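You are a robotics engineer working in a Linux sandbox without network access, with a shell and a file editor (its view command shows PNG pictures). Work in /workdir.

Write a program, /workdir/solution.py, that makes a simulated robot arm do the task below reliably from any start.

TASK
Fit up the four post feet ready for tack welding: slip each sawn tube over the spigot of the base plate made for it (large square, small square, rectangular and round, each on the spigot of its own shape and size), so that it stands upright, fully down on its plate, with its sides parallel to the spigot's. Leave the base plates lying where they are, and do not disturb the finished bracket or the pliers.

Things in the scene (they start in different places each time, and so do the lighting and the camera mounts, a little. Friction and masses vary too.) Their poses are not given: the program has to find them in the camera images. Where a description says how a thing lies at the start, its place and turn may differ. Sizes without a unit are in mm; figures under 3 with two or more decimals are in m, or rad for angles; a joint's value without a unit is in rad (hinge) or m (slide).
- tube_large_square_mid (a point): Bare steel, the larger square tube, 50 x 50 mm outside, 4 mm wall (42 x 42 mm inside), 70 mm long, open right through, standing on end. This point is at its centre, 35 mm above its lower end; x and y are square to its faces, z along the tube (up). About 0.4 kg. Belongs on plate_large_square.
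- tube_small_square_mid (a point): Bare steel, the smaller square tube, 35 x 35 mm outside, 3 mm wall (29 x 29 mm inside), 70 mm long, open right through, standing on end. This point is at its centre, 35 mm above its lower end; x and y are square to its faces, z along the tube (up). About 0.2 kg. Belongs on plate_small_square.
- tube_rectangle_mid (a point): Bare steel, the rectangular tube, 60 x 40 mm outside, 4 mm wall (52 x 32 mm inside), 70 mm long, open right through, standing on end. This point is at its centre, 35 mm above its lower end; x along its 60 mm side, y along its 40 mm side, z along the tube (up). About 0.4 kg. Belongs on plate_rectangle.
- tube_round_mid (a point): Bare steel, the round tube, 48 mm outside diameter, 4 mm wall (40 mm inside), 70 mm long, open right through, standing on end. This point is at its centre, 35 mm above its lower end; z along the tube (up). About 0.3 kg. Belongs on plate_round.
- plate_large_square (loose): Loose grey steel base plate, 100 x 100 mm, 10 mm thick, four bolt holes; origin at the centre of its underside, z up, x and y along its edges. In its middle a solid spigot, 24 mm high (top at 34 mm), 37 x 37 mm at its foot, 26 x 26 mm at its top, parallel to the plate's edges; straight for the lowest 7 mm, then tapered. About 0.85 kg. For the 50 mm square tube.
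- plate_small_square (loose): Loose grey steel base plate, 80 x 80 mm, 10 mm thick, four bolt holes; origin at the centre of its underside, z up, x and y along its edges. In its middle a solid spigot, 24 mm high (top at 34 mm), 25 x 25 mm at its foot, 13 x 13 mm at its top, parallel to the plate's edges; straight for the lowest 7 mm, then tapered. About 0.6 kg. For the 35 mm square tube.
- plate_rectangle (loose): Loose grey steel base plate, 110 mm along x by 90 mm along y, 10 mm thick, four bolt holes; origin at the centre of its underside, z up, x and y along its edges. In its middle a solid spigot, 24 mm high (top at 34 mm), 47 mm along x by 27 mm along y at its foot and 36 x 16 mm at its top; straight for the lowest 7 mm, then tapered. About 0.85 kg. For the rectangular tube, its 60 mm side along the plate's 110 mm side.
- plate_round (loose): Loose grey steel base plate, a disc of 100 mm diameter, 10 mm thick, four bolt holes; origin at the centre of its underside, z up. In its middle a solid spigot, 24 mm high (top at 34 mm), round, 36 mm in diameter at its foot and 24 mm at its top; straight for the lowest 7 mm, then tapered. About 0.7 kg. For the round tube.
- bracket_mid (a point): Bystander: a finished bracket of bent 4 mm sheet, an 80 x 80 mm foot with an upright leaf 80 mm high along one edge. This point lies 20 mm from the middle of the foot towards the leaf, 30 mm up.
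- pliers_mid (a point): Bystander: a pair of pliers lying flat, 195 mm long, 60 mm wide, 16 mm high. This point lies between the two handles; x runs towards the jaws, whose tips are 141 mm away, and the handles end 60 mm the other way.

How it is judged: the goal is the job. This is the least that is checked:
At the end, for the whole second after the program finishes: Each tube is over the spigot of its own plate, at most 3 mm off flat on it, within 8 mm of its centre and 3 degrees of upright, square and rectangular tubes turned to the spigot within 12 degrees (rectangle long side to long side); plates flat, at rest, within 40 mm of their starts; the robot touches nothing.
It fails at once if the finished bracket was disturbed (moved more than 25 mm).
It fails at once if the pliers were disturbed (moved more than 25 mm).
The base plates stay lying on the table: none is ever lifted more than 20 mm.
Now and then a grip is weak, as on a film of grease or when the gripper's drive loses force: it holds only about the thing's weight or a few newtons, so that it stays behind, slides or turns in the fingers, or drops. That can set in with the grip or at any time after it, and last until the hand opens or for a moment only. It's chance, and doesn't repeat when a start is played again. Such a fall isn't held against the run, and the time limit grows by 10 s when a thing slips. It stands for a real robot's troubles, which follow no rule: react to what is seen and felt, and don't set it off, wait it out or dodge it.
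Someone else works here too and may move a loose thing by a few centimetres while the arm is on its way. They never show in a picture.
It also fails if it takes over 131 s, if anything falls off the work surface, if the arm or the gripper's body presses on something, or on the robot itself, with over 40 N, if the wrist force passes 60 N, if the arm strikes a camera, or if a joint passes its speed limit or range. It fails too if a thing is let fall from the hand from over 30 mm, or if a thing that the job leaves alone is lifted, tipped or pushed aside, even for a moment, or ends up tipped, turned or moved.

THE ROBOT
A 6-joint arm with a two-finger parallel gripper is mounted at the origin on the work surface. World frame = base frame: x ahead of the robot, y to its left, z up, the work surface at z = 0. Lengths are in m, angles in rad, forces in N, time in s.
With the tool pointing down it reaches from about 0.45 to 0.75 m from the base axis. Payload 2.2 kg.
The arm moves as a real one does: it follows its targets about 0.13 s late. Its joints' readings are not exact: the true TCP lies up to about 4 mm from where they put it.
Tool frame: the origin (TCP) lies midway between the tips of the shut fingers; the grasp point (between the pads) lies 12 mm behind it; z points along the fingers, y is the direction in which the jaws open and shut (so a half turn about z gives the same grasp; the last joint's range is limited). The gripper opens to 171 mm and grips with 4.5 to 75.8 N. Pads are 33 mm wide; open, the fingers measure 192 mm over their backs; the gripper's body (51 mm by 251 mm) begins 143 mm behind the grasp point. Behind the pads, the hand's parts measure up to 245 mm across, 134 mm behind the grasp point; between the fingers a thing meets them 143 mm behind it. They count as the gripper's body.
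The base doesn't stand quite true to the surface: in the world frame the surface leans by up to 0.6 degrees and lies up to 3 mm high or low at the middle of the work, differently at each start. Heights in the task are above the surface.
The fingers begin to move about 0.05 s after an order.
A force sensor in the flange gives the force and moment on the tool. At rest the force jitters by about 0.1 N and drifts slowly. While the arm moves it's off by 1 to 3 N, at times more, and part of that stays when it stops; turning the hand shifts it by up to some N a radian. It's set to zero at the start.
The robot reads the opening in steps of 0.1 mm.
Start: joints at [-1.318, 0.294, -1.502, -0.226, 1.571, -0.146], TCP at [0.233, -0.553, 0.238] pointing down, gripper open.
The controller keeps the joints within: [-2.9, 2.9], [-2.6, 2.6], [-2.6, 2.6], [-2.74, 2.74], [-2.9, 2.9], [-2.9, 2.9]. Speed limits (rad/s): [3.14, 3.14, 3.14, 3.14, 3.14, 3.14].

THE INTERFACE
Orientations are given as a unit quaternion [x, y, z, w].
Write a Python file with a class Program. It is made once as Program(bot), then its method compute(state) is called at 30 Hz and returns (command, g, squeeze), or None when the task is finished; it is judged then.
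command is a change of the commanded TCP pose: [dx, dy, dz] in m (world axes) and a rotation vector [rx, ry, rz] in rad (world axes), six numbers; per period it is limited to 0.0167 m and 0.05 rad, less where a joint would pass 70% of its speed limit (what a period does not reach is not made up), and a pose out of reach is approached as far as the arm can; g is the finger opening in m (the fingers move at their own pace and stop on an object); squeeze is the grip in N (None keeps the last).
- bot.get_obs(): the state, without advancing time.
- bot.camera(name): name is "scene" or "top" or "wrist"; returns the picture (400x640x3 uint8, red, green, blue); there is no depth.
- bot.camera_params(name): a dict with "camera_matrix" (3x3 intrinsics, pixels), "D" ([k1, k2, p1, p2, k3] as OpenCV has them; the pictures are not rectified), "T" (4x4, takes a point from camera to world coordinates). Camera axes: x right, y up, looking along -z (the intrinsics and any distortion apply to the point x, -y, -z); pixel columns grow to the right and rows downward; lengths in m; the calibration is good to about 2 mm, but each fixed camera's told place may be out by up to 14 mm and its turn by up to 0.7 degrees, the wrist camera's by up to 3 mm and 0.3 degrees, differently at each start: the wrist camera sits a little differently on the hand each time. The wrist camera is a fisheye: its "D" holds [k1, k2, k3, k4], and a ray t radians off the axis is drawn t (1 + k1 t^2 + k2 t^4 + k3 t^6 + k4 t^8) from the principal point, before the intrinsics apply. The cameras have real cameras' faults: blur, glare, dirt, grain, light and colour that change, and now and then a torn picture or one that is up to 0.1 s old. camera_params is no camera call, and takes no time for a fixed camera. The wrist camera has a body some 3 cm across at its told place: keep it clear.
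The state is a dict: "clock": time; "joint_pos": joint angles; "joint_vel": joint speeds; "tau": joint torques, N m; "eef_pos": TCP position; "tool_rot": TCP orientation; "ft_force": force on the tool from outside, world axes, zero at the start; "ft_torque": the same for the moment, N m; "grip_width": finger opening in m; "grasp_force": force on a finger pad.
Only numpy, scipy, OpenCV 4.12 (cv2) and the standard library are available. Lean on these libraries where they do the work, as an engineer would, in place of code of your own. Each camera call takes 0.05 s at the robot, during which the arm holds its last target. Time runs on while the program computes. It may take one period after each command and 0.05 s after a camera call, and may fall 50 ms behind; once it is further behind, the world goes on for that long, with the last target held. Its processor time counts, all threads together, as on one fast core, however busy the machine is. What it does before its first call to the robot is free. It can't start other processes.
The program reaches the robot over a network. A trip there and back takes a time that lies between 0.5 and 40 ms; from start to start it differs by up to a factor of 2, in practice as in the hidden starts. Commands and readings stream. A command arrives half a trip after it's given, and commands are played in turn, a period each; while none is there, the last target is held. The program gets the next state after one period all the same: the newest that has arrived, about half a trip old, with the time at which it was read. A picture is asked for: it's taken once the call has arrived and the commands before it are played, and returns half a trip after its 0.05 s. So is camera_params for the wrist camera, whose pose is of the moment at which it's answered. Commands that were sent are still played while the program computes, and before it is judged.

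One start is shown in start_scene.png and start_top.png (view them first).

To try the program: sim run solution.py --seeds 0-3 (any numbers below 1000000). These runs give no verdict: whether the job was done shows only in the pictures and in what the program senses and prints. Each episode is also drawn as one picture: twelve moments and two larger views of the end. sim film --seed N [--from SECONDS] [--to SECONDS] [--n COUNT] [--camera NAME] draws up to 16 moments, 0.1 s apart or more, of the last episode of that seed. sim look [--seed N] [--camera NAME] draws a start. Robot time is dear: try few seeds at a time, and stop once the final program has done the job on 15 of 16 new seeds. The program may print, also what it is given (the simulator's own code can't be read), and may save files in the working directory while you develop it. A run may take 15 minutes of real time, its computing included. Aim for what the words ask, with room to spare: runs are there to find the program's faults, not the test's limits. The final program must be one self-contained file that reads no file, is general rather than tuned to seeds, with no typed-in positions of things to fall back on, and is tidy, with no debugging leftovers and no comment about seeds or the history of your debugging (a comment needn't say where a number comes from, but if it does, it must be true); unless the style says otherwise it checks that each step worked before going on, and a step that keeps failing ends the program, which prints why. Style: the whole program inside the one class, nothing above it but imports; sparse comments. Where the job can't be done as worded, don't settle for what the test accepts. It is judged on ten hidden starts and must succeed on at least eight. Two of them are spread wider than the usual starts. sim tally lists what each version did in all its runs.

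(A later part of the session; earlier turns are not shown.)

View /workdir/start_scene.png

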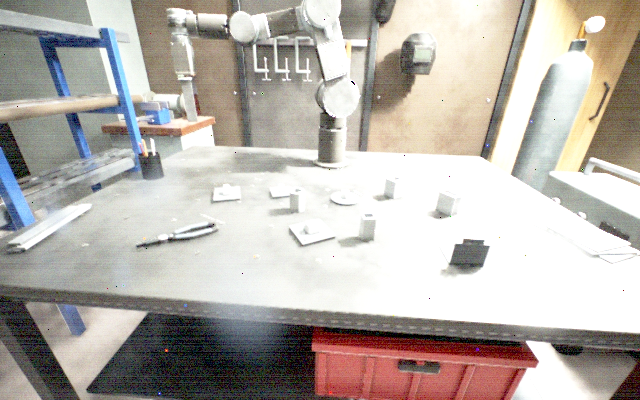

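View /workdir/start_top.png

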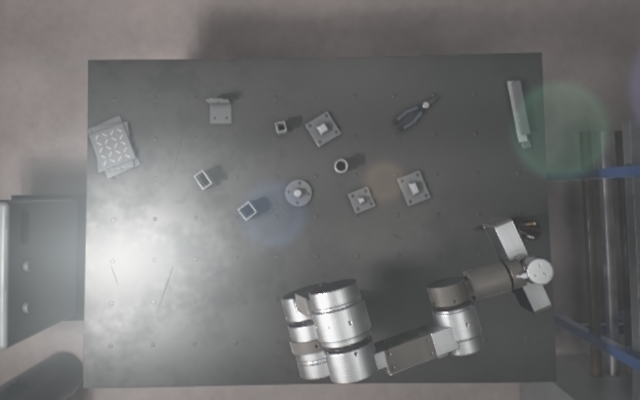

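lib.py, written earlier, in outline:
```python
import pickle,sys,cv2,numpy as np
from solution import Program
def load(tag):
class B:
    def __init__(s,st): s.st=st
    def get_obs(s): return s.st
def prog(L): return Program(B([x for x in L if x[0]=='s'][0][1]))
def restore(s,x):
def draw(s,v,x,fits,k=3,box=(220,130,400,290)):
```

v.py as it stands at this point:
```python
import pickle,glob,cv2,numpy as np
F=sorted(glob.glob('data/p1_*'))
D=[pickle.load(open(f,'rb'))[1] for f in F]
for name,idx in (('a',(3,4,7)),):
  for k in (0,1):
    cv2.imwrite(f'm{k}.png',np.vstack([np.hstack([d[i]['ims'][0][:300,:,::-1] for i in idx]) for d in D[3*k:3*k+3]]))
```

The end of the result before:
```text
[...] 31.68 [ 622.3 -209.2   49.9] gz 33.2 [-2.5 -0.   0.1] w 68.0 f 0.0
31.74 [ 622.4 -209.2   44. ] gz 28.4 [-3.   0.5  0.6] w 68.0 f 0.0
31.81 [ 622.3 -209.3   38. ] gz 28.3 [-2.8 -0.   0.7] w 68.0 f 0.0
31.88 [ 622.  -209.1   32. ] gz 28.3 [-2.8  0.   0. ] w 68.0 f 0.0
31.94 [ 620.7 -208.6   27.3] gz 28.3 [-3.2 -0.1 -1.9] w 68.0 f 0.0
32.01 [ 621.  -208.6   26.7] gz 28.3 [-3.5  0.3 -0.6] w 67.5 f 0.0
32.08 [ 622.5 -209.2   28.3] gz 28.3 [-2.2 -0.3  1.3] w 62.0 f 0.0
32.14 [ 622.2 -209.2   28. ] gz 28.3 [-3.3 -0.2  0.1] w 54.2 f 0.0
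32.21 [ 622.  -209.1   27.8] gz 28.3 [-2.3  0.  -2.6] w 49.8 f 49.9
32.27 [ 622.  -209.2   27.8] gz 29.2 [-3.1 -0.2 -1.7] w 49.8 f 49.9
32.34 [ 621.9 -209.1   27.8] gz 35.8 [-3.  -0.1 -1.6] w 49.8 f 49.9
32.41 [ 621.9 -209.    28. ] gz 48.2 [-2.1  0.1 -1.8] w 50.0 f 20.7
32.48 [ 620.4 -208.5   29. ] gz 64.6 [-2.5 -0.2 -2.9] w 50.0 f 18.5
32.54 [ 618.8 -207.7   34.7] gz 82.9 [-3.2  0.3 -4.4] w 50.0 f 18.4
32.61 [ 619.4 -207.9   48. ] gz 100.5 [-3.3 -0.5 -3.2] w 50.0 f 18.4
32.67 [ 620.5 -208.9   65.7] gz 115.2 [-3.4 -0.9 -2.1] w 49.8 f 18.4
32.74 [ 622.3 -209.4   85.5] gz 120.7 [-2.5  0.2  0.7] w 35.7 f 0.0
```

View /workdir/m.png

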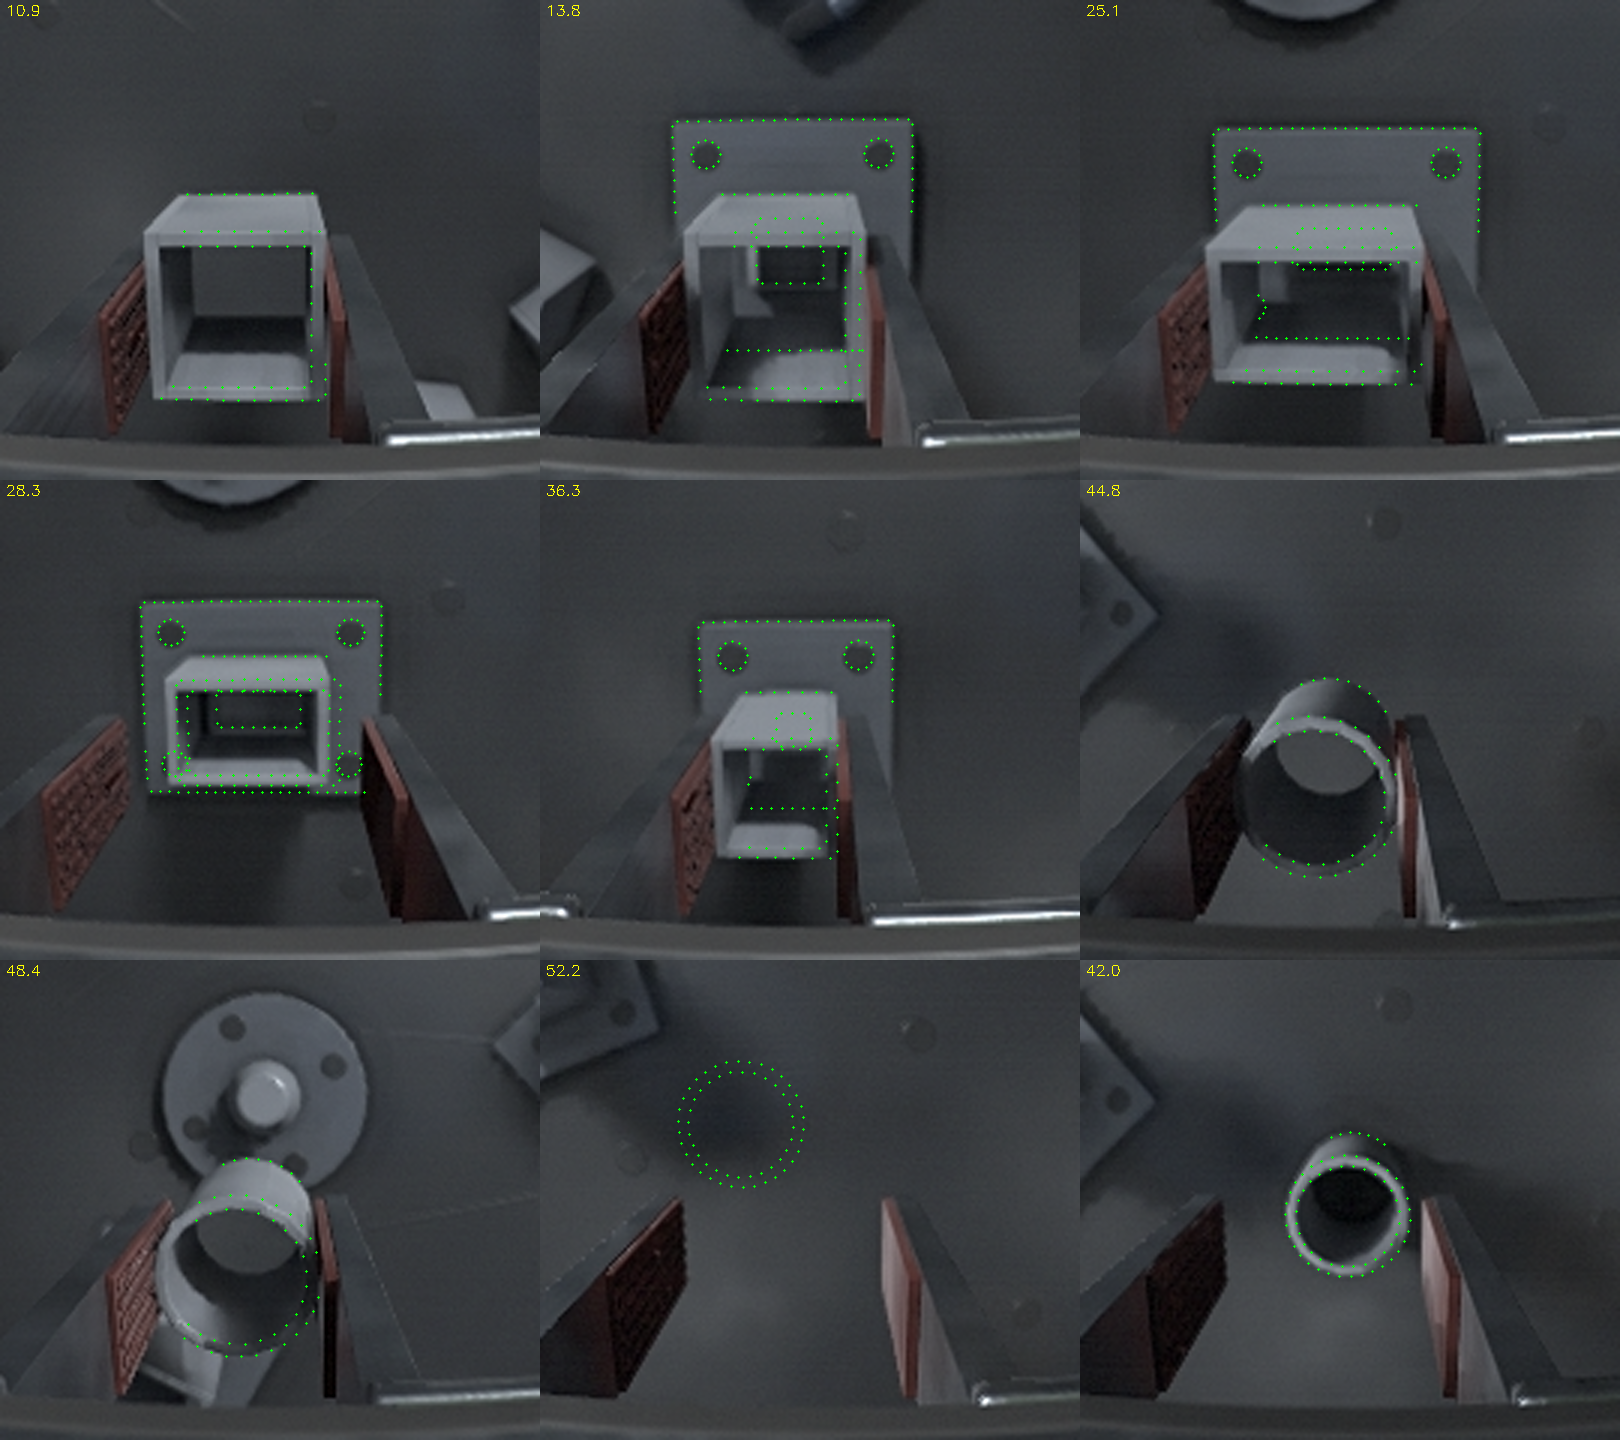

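```bash
cd /workdir; (cat dev.py; cat <<'E'
Dev=Program
class Program(Dev):
    def run(s):
        rng=np.random.default_rng(int(s.tag,16))
        yield from s.survey()
        for k,(tube,plate) in enumerate(s.pairs):
            try: grip=yield from s.pick(tube,plate)
            except s.Setback as e:
                print(e); yield from s.release(); yield from s.rise(.12); continue
            yield from s.rise(.125)
            s.held_width=None
            tgt=plate.pose[:2,3]+rng.normal(size=2)*.014
            if rng.random()<.35:
                yield from s.move((*tgt,.125,s.heading(tgt),0)); yield from s.move((*tgt,.078,s.heading(tgt),0)); yield from s.pause(6)
                s.opening=.09; at=tgt; yield from s.pause(12)
            else:
                d=rng.uniform(.03,.12); at=None
                for c in s.move((*tgt,.125,s.heading(tgt),0)):
                    yield c
                    if at is None and np.linalg.norm(s.state['eef_pos'][:2]-tgt)<d: s.opening=.09; at=s.state['eef_pos'][:2].copy()
                if at is None: at=tgt
            s.opening=.17
            yield from s.rise(.16)
            b=s.heading(at); r=max(.42,np.hypot(*at)-.08)
            for y in (-.09,.09,0):
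                yield from s.move((*(s.turn(b*s.UP)@(r,y,.16)),b,0)); yield from s.look()
            s.dump('case',tube.name,at)
        yield from s.move((.58,0,.2,0,0))
        for g in [(.58,0,.2,np.pi/2,.78),(.58,0,.2,np.pi/2,-.78),(.58,0,.2,0,.3),(.62,0,.2,0,-.3)]:
            yield from s.move(g); yield from s.settle(); print(g,s.state['joint_pos']*57.3,s.state['eef_pos']*1e3)
VERB=0
E
) > probe2.py; time sim run probe2.py --seeds 6-9
cat > k2.py <<'E'
exec(open('k.py').read().split('for L,P')[0]); exec('def rect'+open('k.py').read().split('def rect')[1].split('cv2.imwrite')[0])
cv2.imwrite('m.png',np.hstack([rect(D[i][1][3],(.74,-.33),.01,.15) for i in (2,3,4)])[:,:,::-1])
E
python3 k2.py
```

View /workdir/m.png

```text
seed 6: ran (54.41 s, 1.13 s of it while the program computed)
  peaks (forces smoothed over 0.04 s; joint_speed as a share of its limit): {'wrist_N': 8.09, 'joint_speed': 0.7}
  printed:
    tag 869c9
    (0.58, 0, 0.2, 1.5707963267948966, 0.78) [ 12.9  26.6 -89.6 -13.7  46.8 -72. ] [580.    0.  199.6]
    (0.58, 0, 0.2, 1.5707963267948966, -0.78) [ -29.2   26.   -80.     9.5  127.7 -128.1] [579.5  -0.6 200.5]
    (0.58, 0, 0.2, 0, 0.3) [ -7.4  32.2 -61.3  13.4  87.9  -7. ] [580.    1.2 199.2]
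    (0.62, 0, 0.2, 0, -0.3) [  -9.3   15.3 -109.8  -48.8   92.1   -9. ] [617.5  -1.1 202. ]
seed 7: ran (55.2 s, 1.07 s of it while the program computed)
  peaks (forces smoothed over 0.04 s; joint_speed as a share of its limit): {'wrist_N': 7.78, 'joint_speed': 0.7}
  printed:
    tag 149ad
    (0.58, 0, 0.2, 1.5707963267948966, 0.78) [ 13.   26.6 -89.6 -13.7  46.8 -72.1] [580.3   0.3 199.6]
    (0.58, 0, 0.2, 1.5707963267948966, -0.78) [ -29.2   26.   -80.     9.6  127.7 -128.1] [579.5  -1.2 200.6]
    (0.58, 0, 0.2, 0, 0.3) [ -7.4  32.2 -61.4  13.3  87.9  -7. ] [580.    1.5 199.2]
    (0.62, 0, 0.2, 0, -0.3) [  -9.4   15.3 -109.8  -48.8   92.1   -9. ] [617.4  -1.  201.9]
seed 8: ran (58.3 s, 1.11 s of it while the program computed)
  peaks (forces smoothed over 0.04 s; joint_speed as a share of its limit): {'wrist_N': 7.66, 'joint_speed': 0.7}; upsets: ['tube_large_square was moved 16 mm at 7.2 s']
  printed:
    tag 00e18
    (0.58, 0, 0.2, 1.5707963267948966, 0.78) [ 13.   26.6 -89.5 -13.6  46.8 -72.1] [580.4   0.8 199.9]
    (0.58, 0, 0.2, 1.5707963267948966, -0.78) [ -29.2   26.   -79.9    9.6  127.7 -128.1] [579.4  -1.6 200.4]
    (0.58, 0, 0.2, 0, 0.3) [ -7.4  32.2 -61.4  13.3  87.9  -7. ] [579.9   1.6 199.3]
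    (0.62, 0, 0.2, 0, -0.3) [  -9.4   15.3 -109.8  -48.8   92.1   -9. ] [617.5  -1.  201.9]
seed 9: ran (57.6 s, 1.13 s of it while the program computed)
  peaks (forces smoothed over 0.04 s; joint_speed as a share of its limit): {'wrist_N': 8.07, 'joint_speed': 0.7}; upsets: ['tube_large_square was moved 22 mm at 7.1 s']
  printed:
    tag ca716
    (0.58, 0, 0.2, 1.5707963267948966, 0.78) [ 12.9  26.6 -89.5 -13.6  46.8 -72. ] [580.5  -0.1 200. ]
    (0.58, 0, 0.2, 1.5707963267948966, -0.78) [ -29.1   25.9  -80.2    9.4  127.8 -128.1] [579.3  -0.2 200.3]
    (0.58, 0, 0.2, 0, 0.3) [ -7.4  32.2 -61.3  13.4  87.9  -7. ] [580.    1.1 199.1]
    (0.62, 0, 0.2, 0, -0.3) [  -9.3   15.3 -109.8  -48.8   92.1   -9. ] [617.5  -1.  202. ]
seed 6 drawn, picture: /workdir/pics/film_13_6.png
seed 7 drawn, picture: /workdir/pics/film_13_7.png
seed 8 drawn, picture: /workdir/pics/film_13_8.png
seed 9 drawn, picture: /workdir/pics/film_13_9.png
4 run

real	2m0.708s
user	0m0.038s
sys	0m0.022s
```

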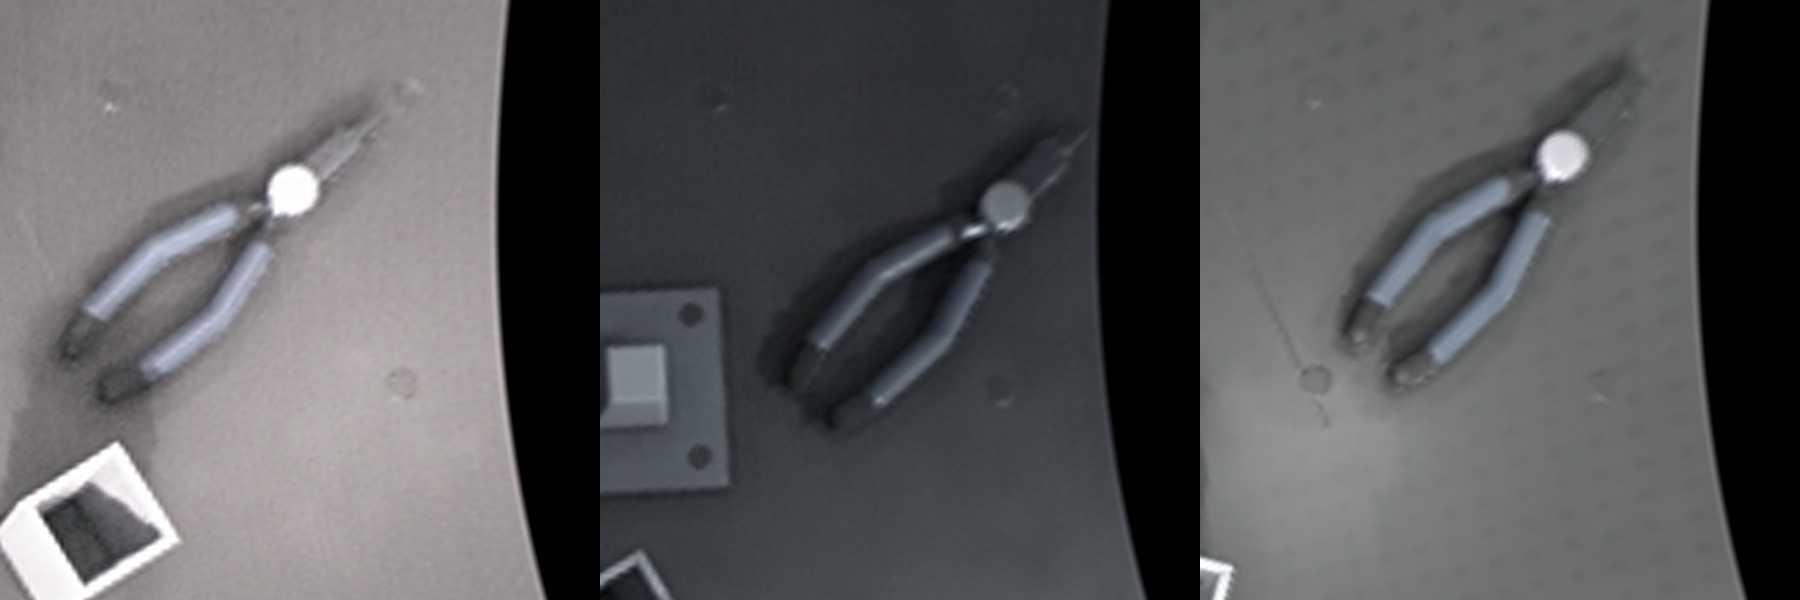

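```bash
cd /workdir; cat > k3.py <<'E'
from lib import *
from scipy.optimize import least_squares
from scipy.spatial.transform import Rotation as R
ims=[];S=[]
for t in '869c9 149ad 00e18 ca716'.split():
    L=load(t);s=prog(L);S+=[x[1] for x in L if x[0]=='s'][::10]
    for i,x in enumerate(L):
        if x[0]=='case':
            im=draw(s,None,L[i-1],[],2,(200,40,440,260)); cv2.putText(im,x[1],(60,15),0,.5,(0,255,255)); ims.append(im)
sheet(ims)
q=np.array([x['joint_pos'] for x in S]);P=np.array([x['eef_pos'] for x in S]);Q=R.from_quat([x['tool_rot'] for x in S])
np.set_printoptions(precision=4)
ph=q[:,1]-q[:,2]+q[:,3]
for s5 in(1,-1):
    Rm=R.from_euler('ZYXZ',np.c_[q[:,0],ph-np.pi/2,np.pi+s5*(q[:,4]-np.pi/2),q[:,5]]); print(s5,(Rm*Q.inv()).magnitude().max())
def f(p):
    a,b,c,d,e,l=p
    r=a*np.sin(q[:,1])+b*np.sin(q[:,1]-q[:,2])+c*np.sin(ph); z=d+a*np.cos(q[:,1])+b*np.cos(q[:,1]-q[:,2])+c*np.cos(ph)
    return (R.from_euler('z',q[:,0]).apply(np.c_[r,0*r+e,z])+l*Q.as_matrix()[:,:,2]-P).ravel()
r=least_squares(f,[.3,.3,.2,.3,.09,.3]);print(r.x,abs(r.fun).max()); print(q.min(0),q.max(0))
E
python3 k3.py
```

View /workdir/m.png

```text
Traceback (most recent call last):
  File "/workdir/k3.py", line 15, in <module>
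    Rm=R.from_euler('ZYXZ',np.c_[q[:,0],ph-np.pi/2,np.pi+s5*(q[:,4]-np.pi/2),q[:,5]]); print(s5,(Rm*Q.inv()).magnitude().max())
  File "scipy/spatial/transform/_rotation.pyx", line 1413, in scipy.spatial.transform._rotation.Rotation.from_euler
ValueError: Expected axis specification to be a non-empty string of upto 3 characters, got ZYXZ
```

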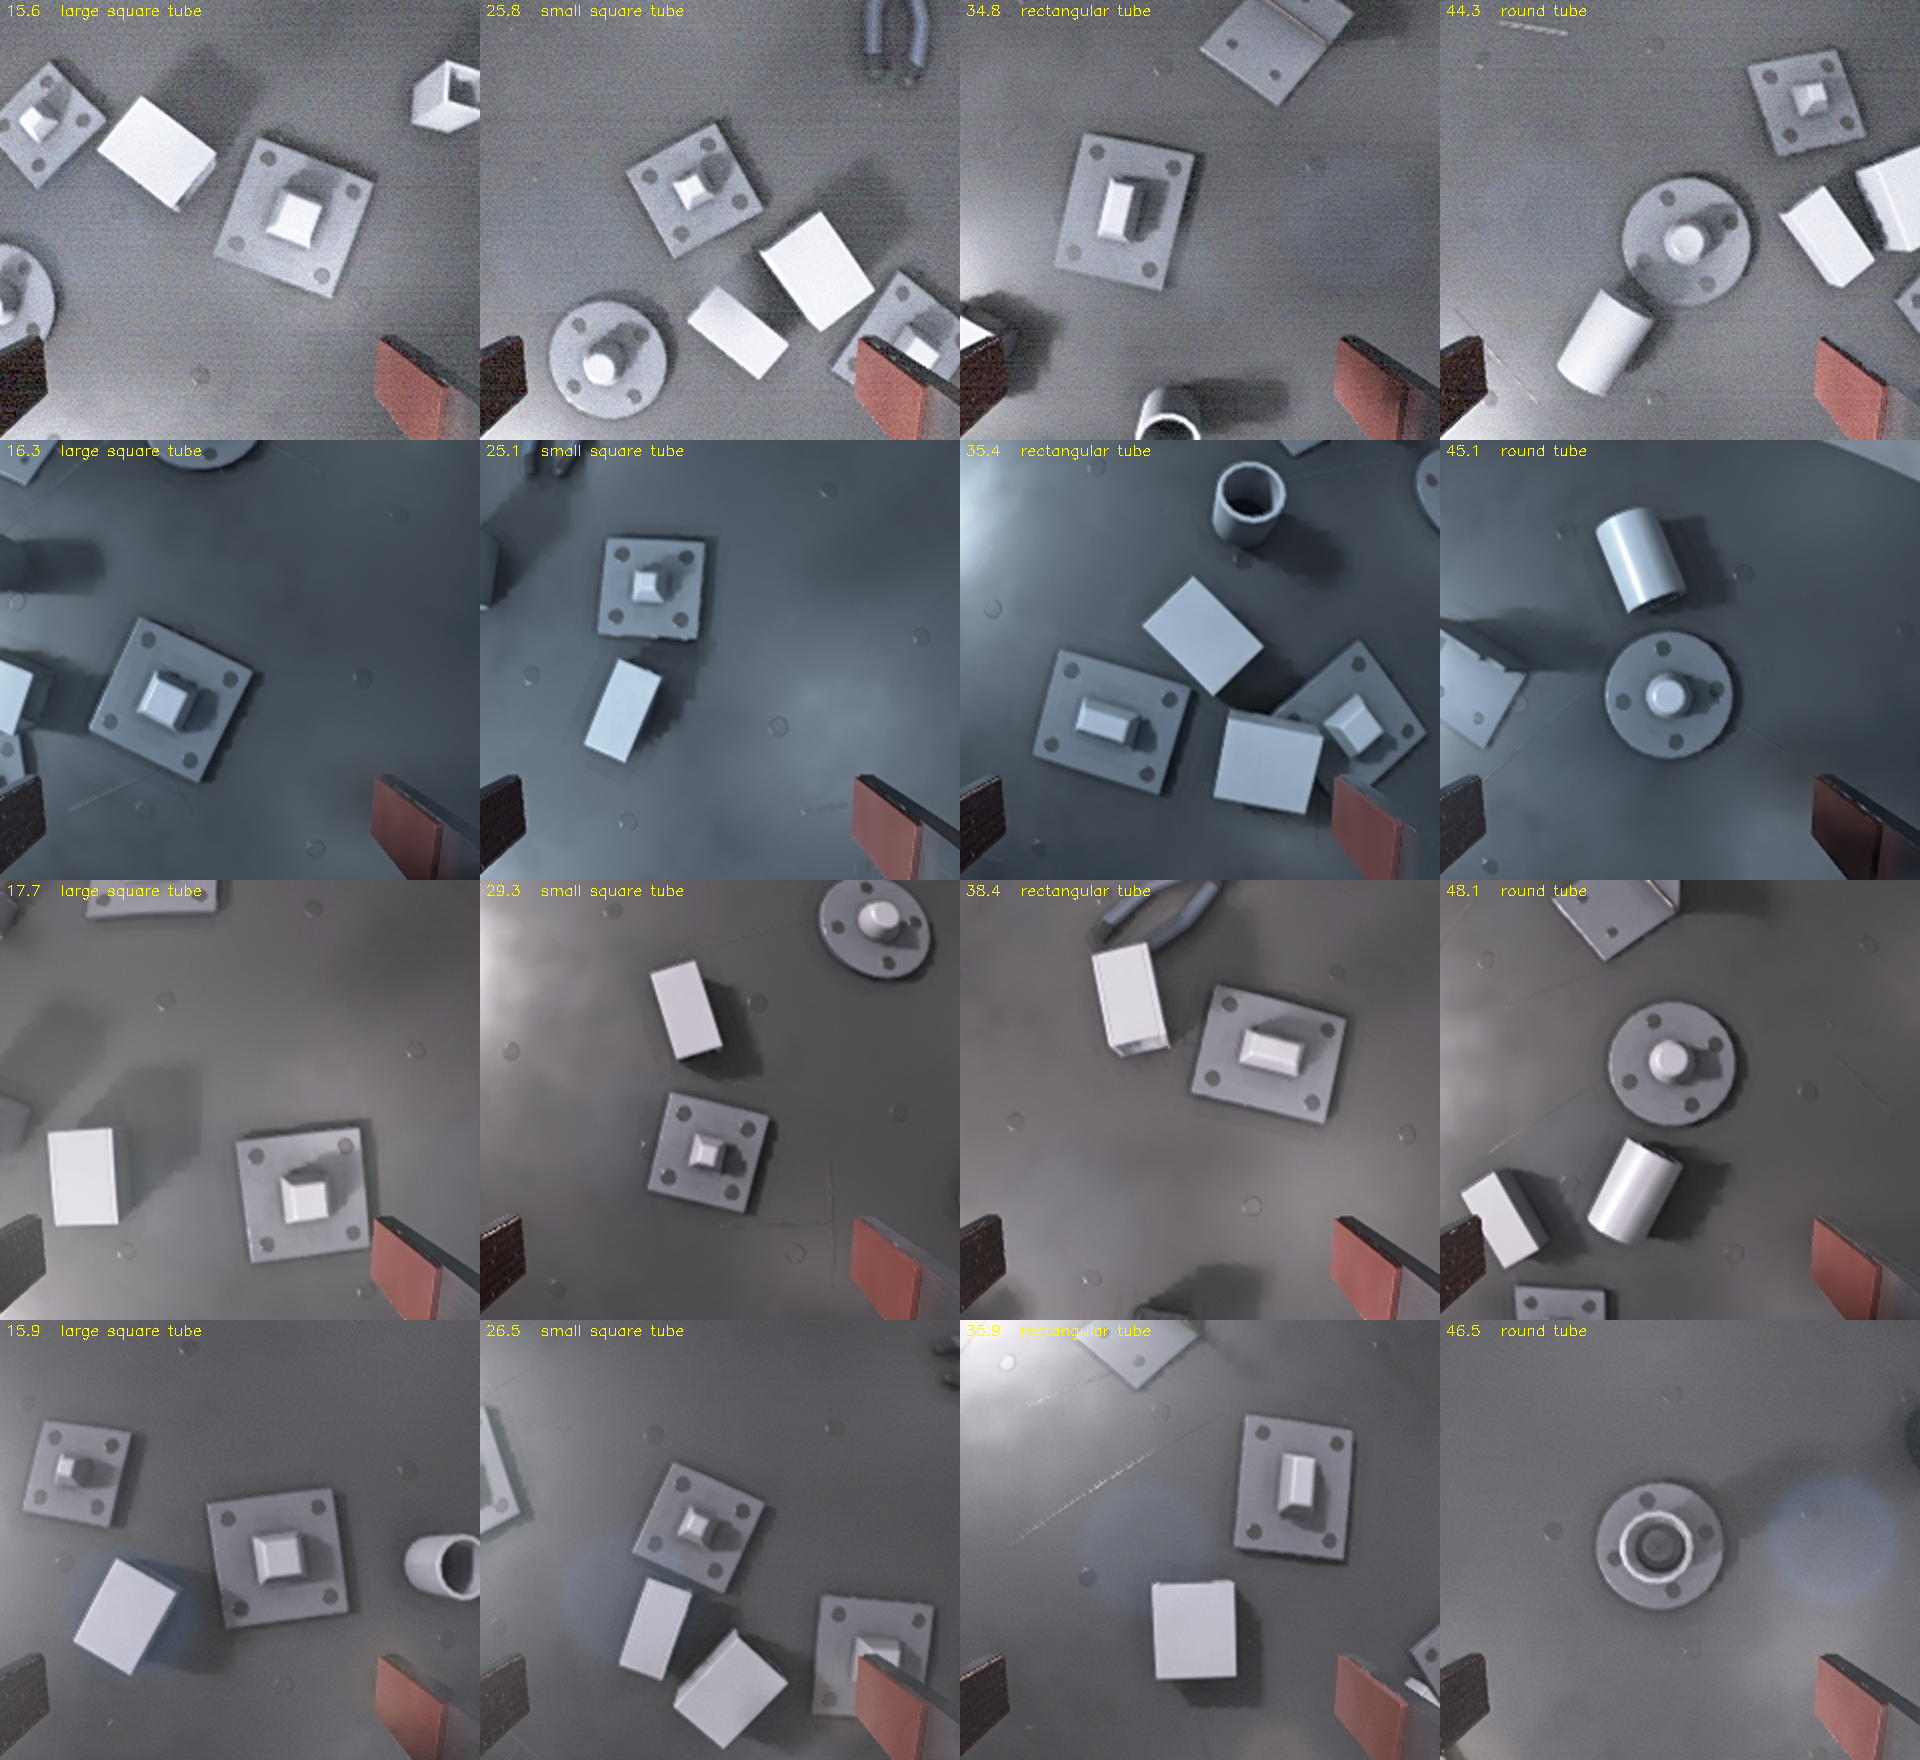

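```bash
cd /workdir; sed -i "s/Rm=R.from_euler('ZYXZ',np.c_\[q\[:,0\],/Rm=R.from_euler('z',q[:,0])*R.from_euler('YXZ',np.c_[/" k3.py; python3 k3.py
```

```text
1 6.33333260208201e-16
-1 1.5085330814015603
[0.3147 0.2872 0.2224 0.3192 0.0874 0.3176] 1.97412589747481e-11
[-1.3184 -0.1907 -2.4814 -1.2479  0.8165 -2.2361] [ 0.6463  0.9188 -0.9536  0.2335  2.2317  0.5977]
```

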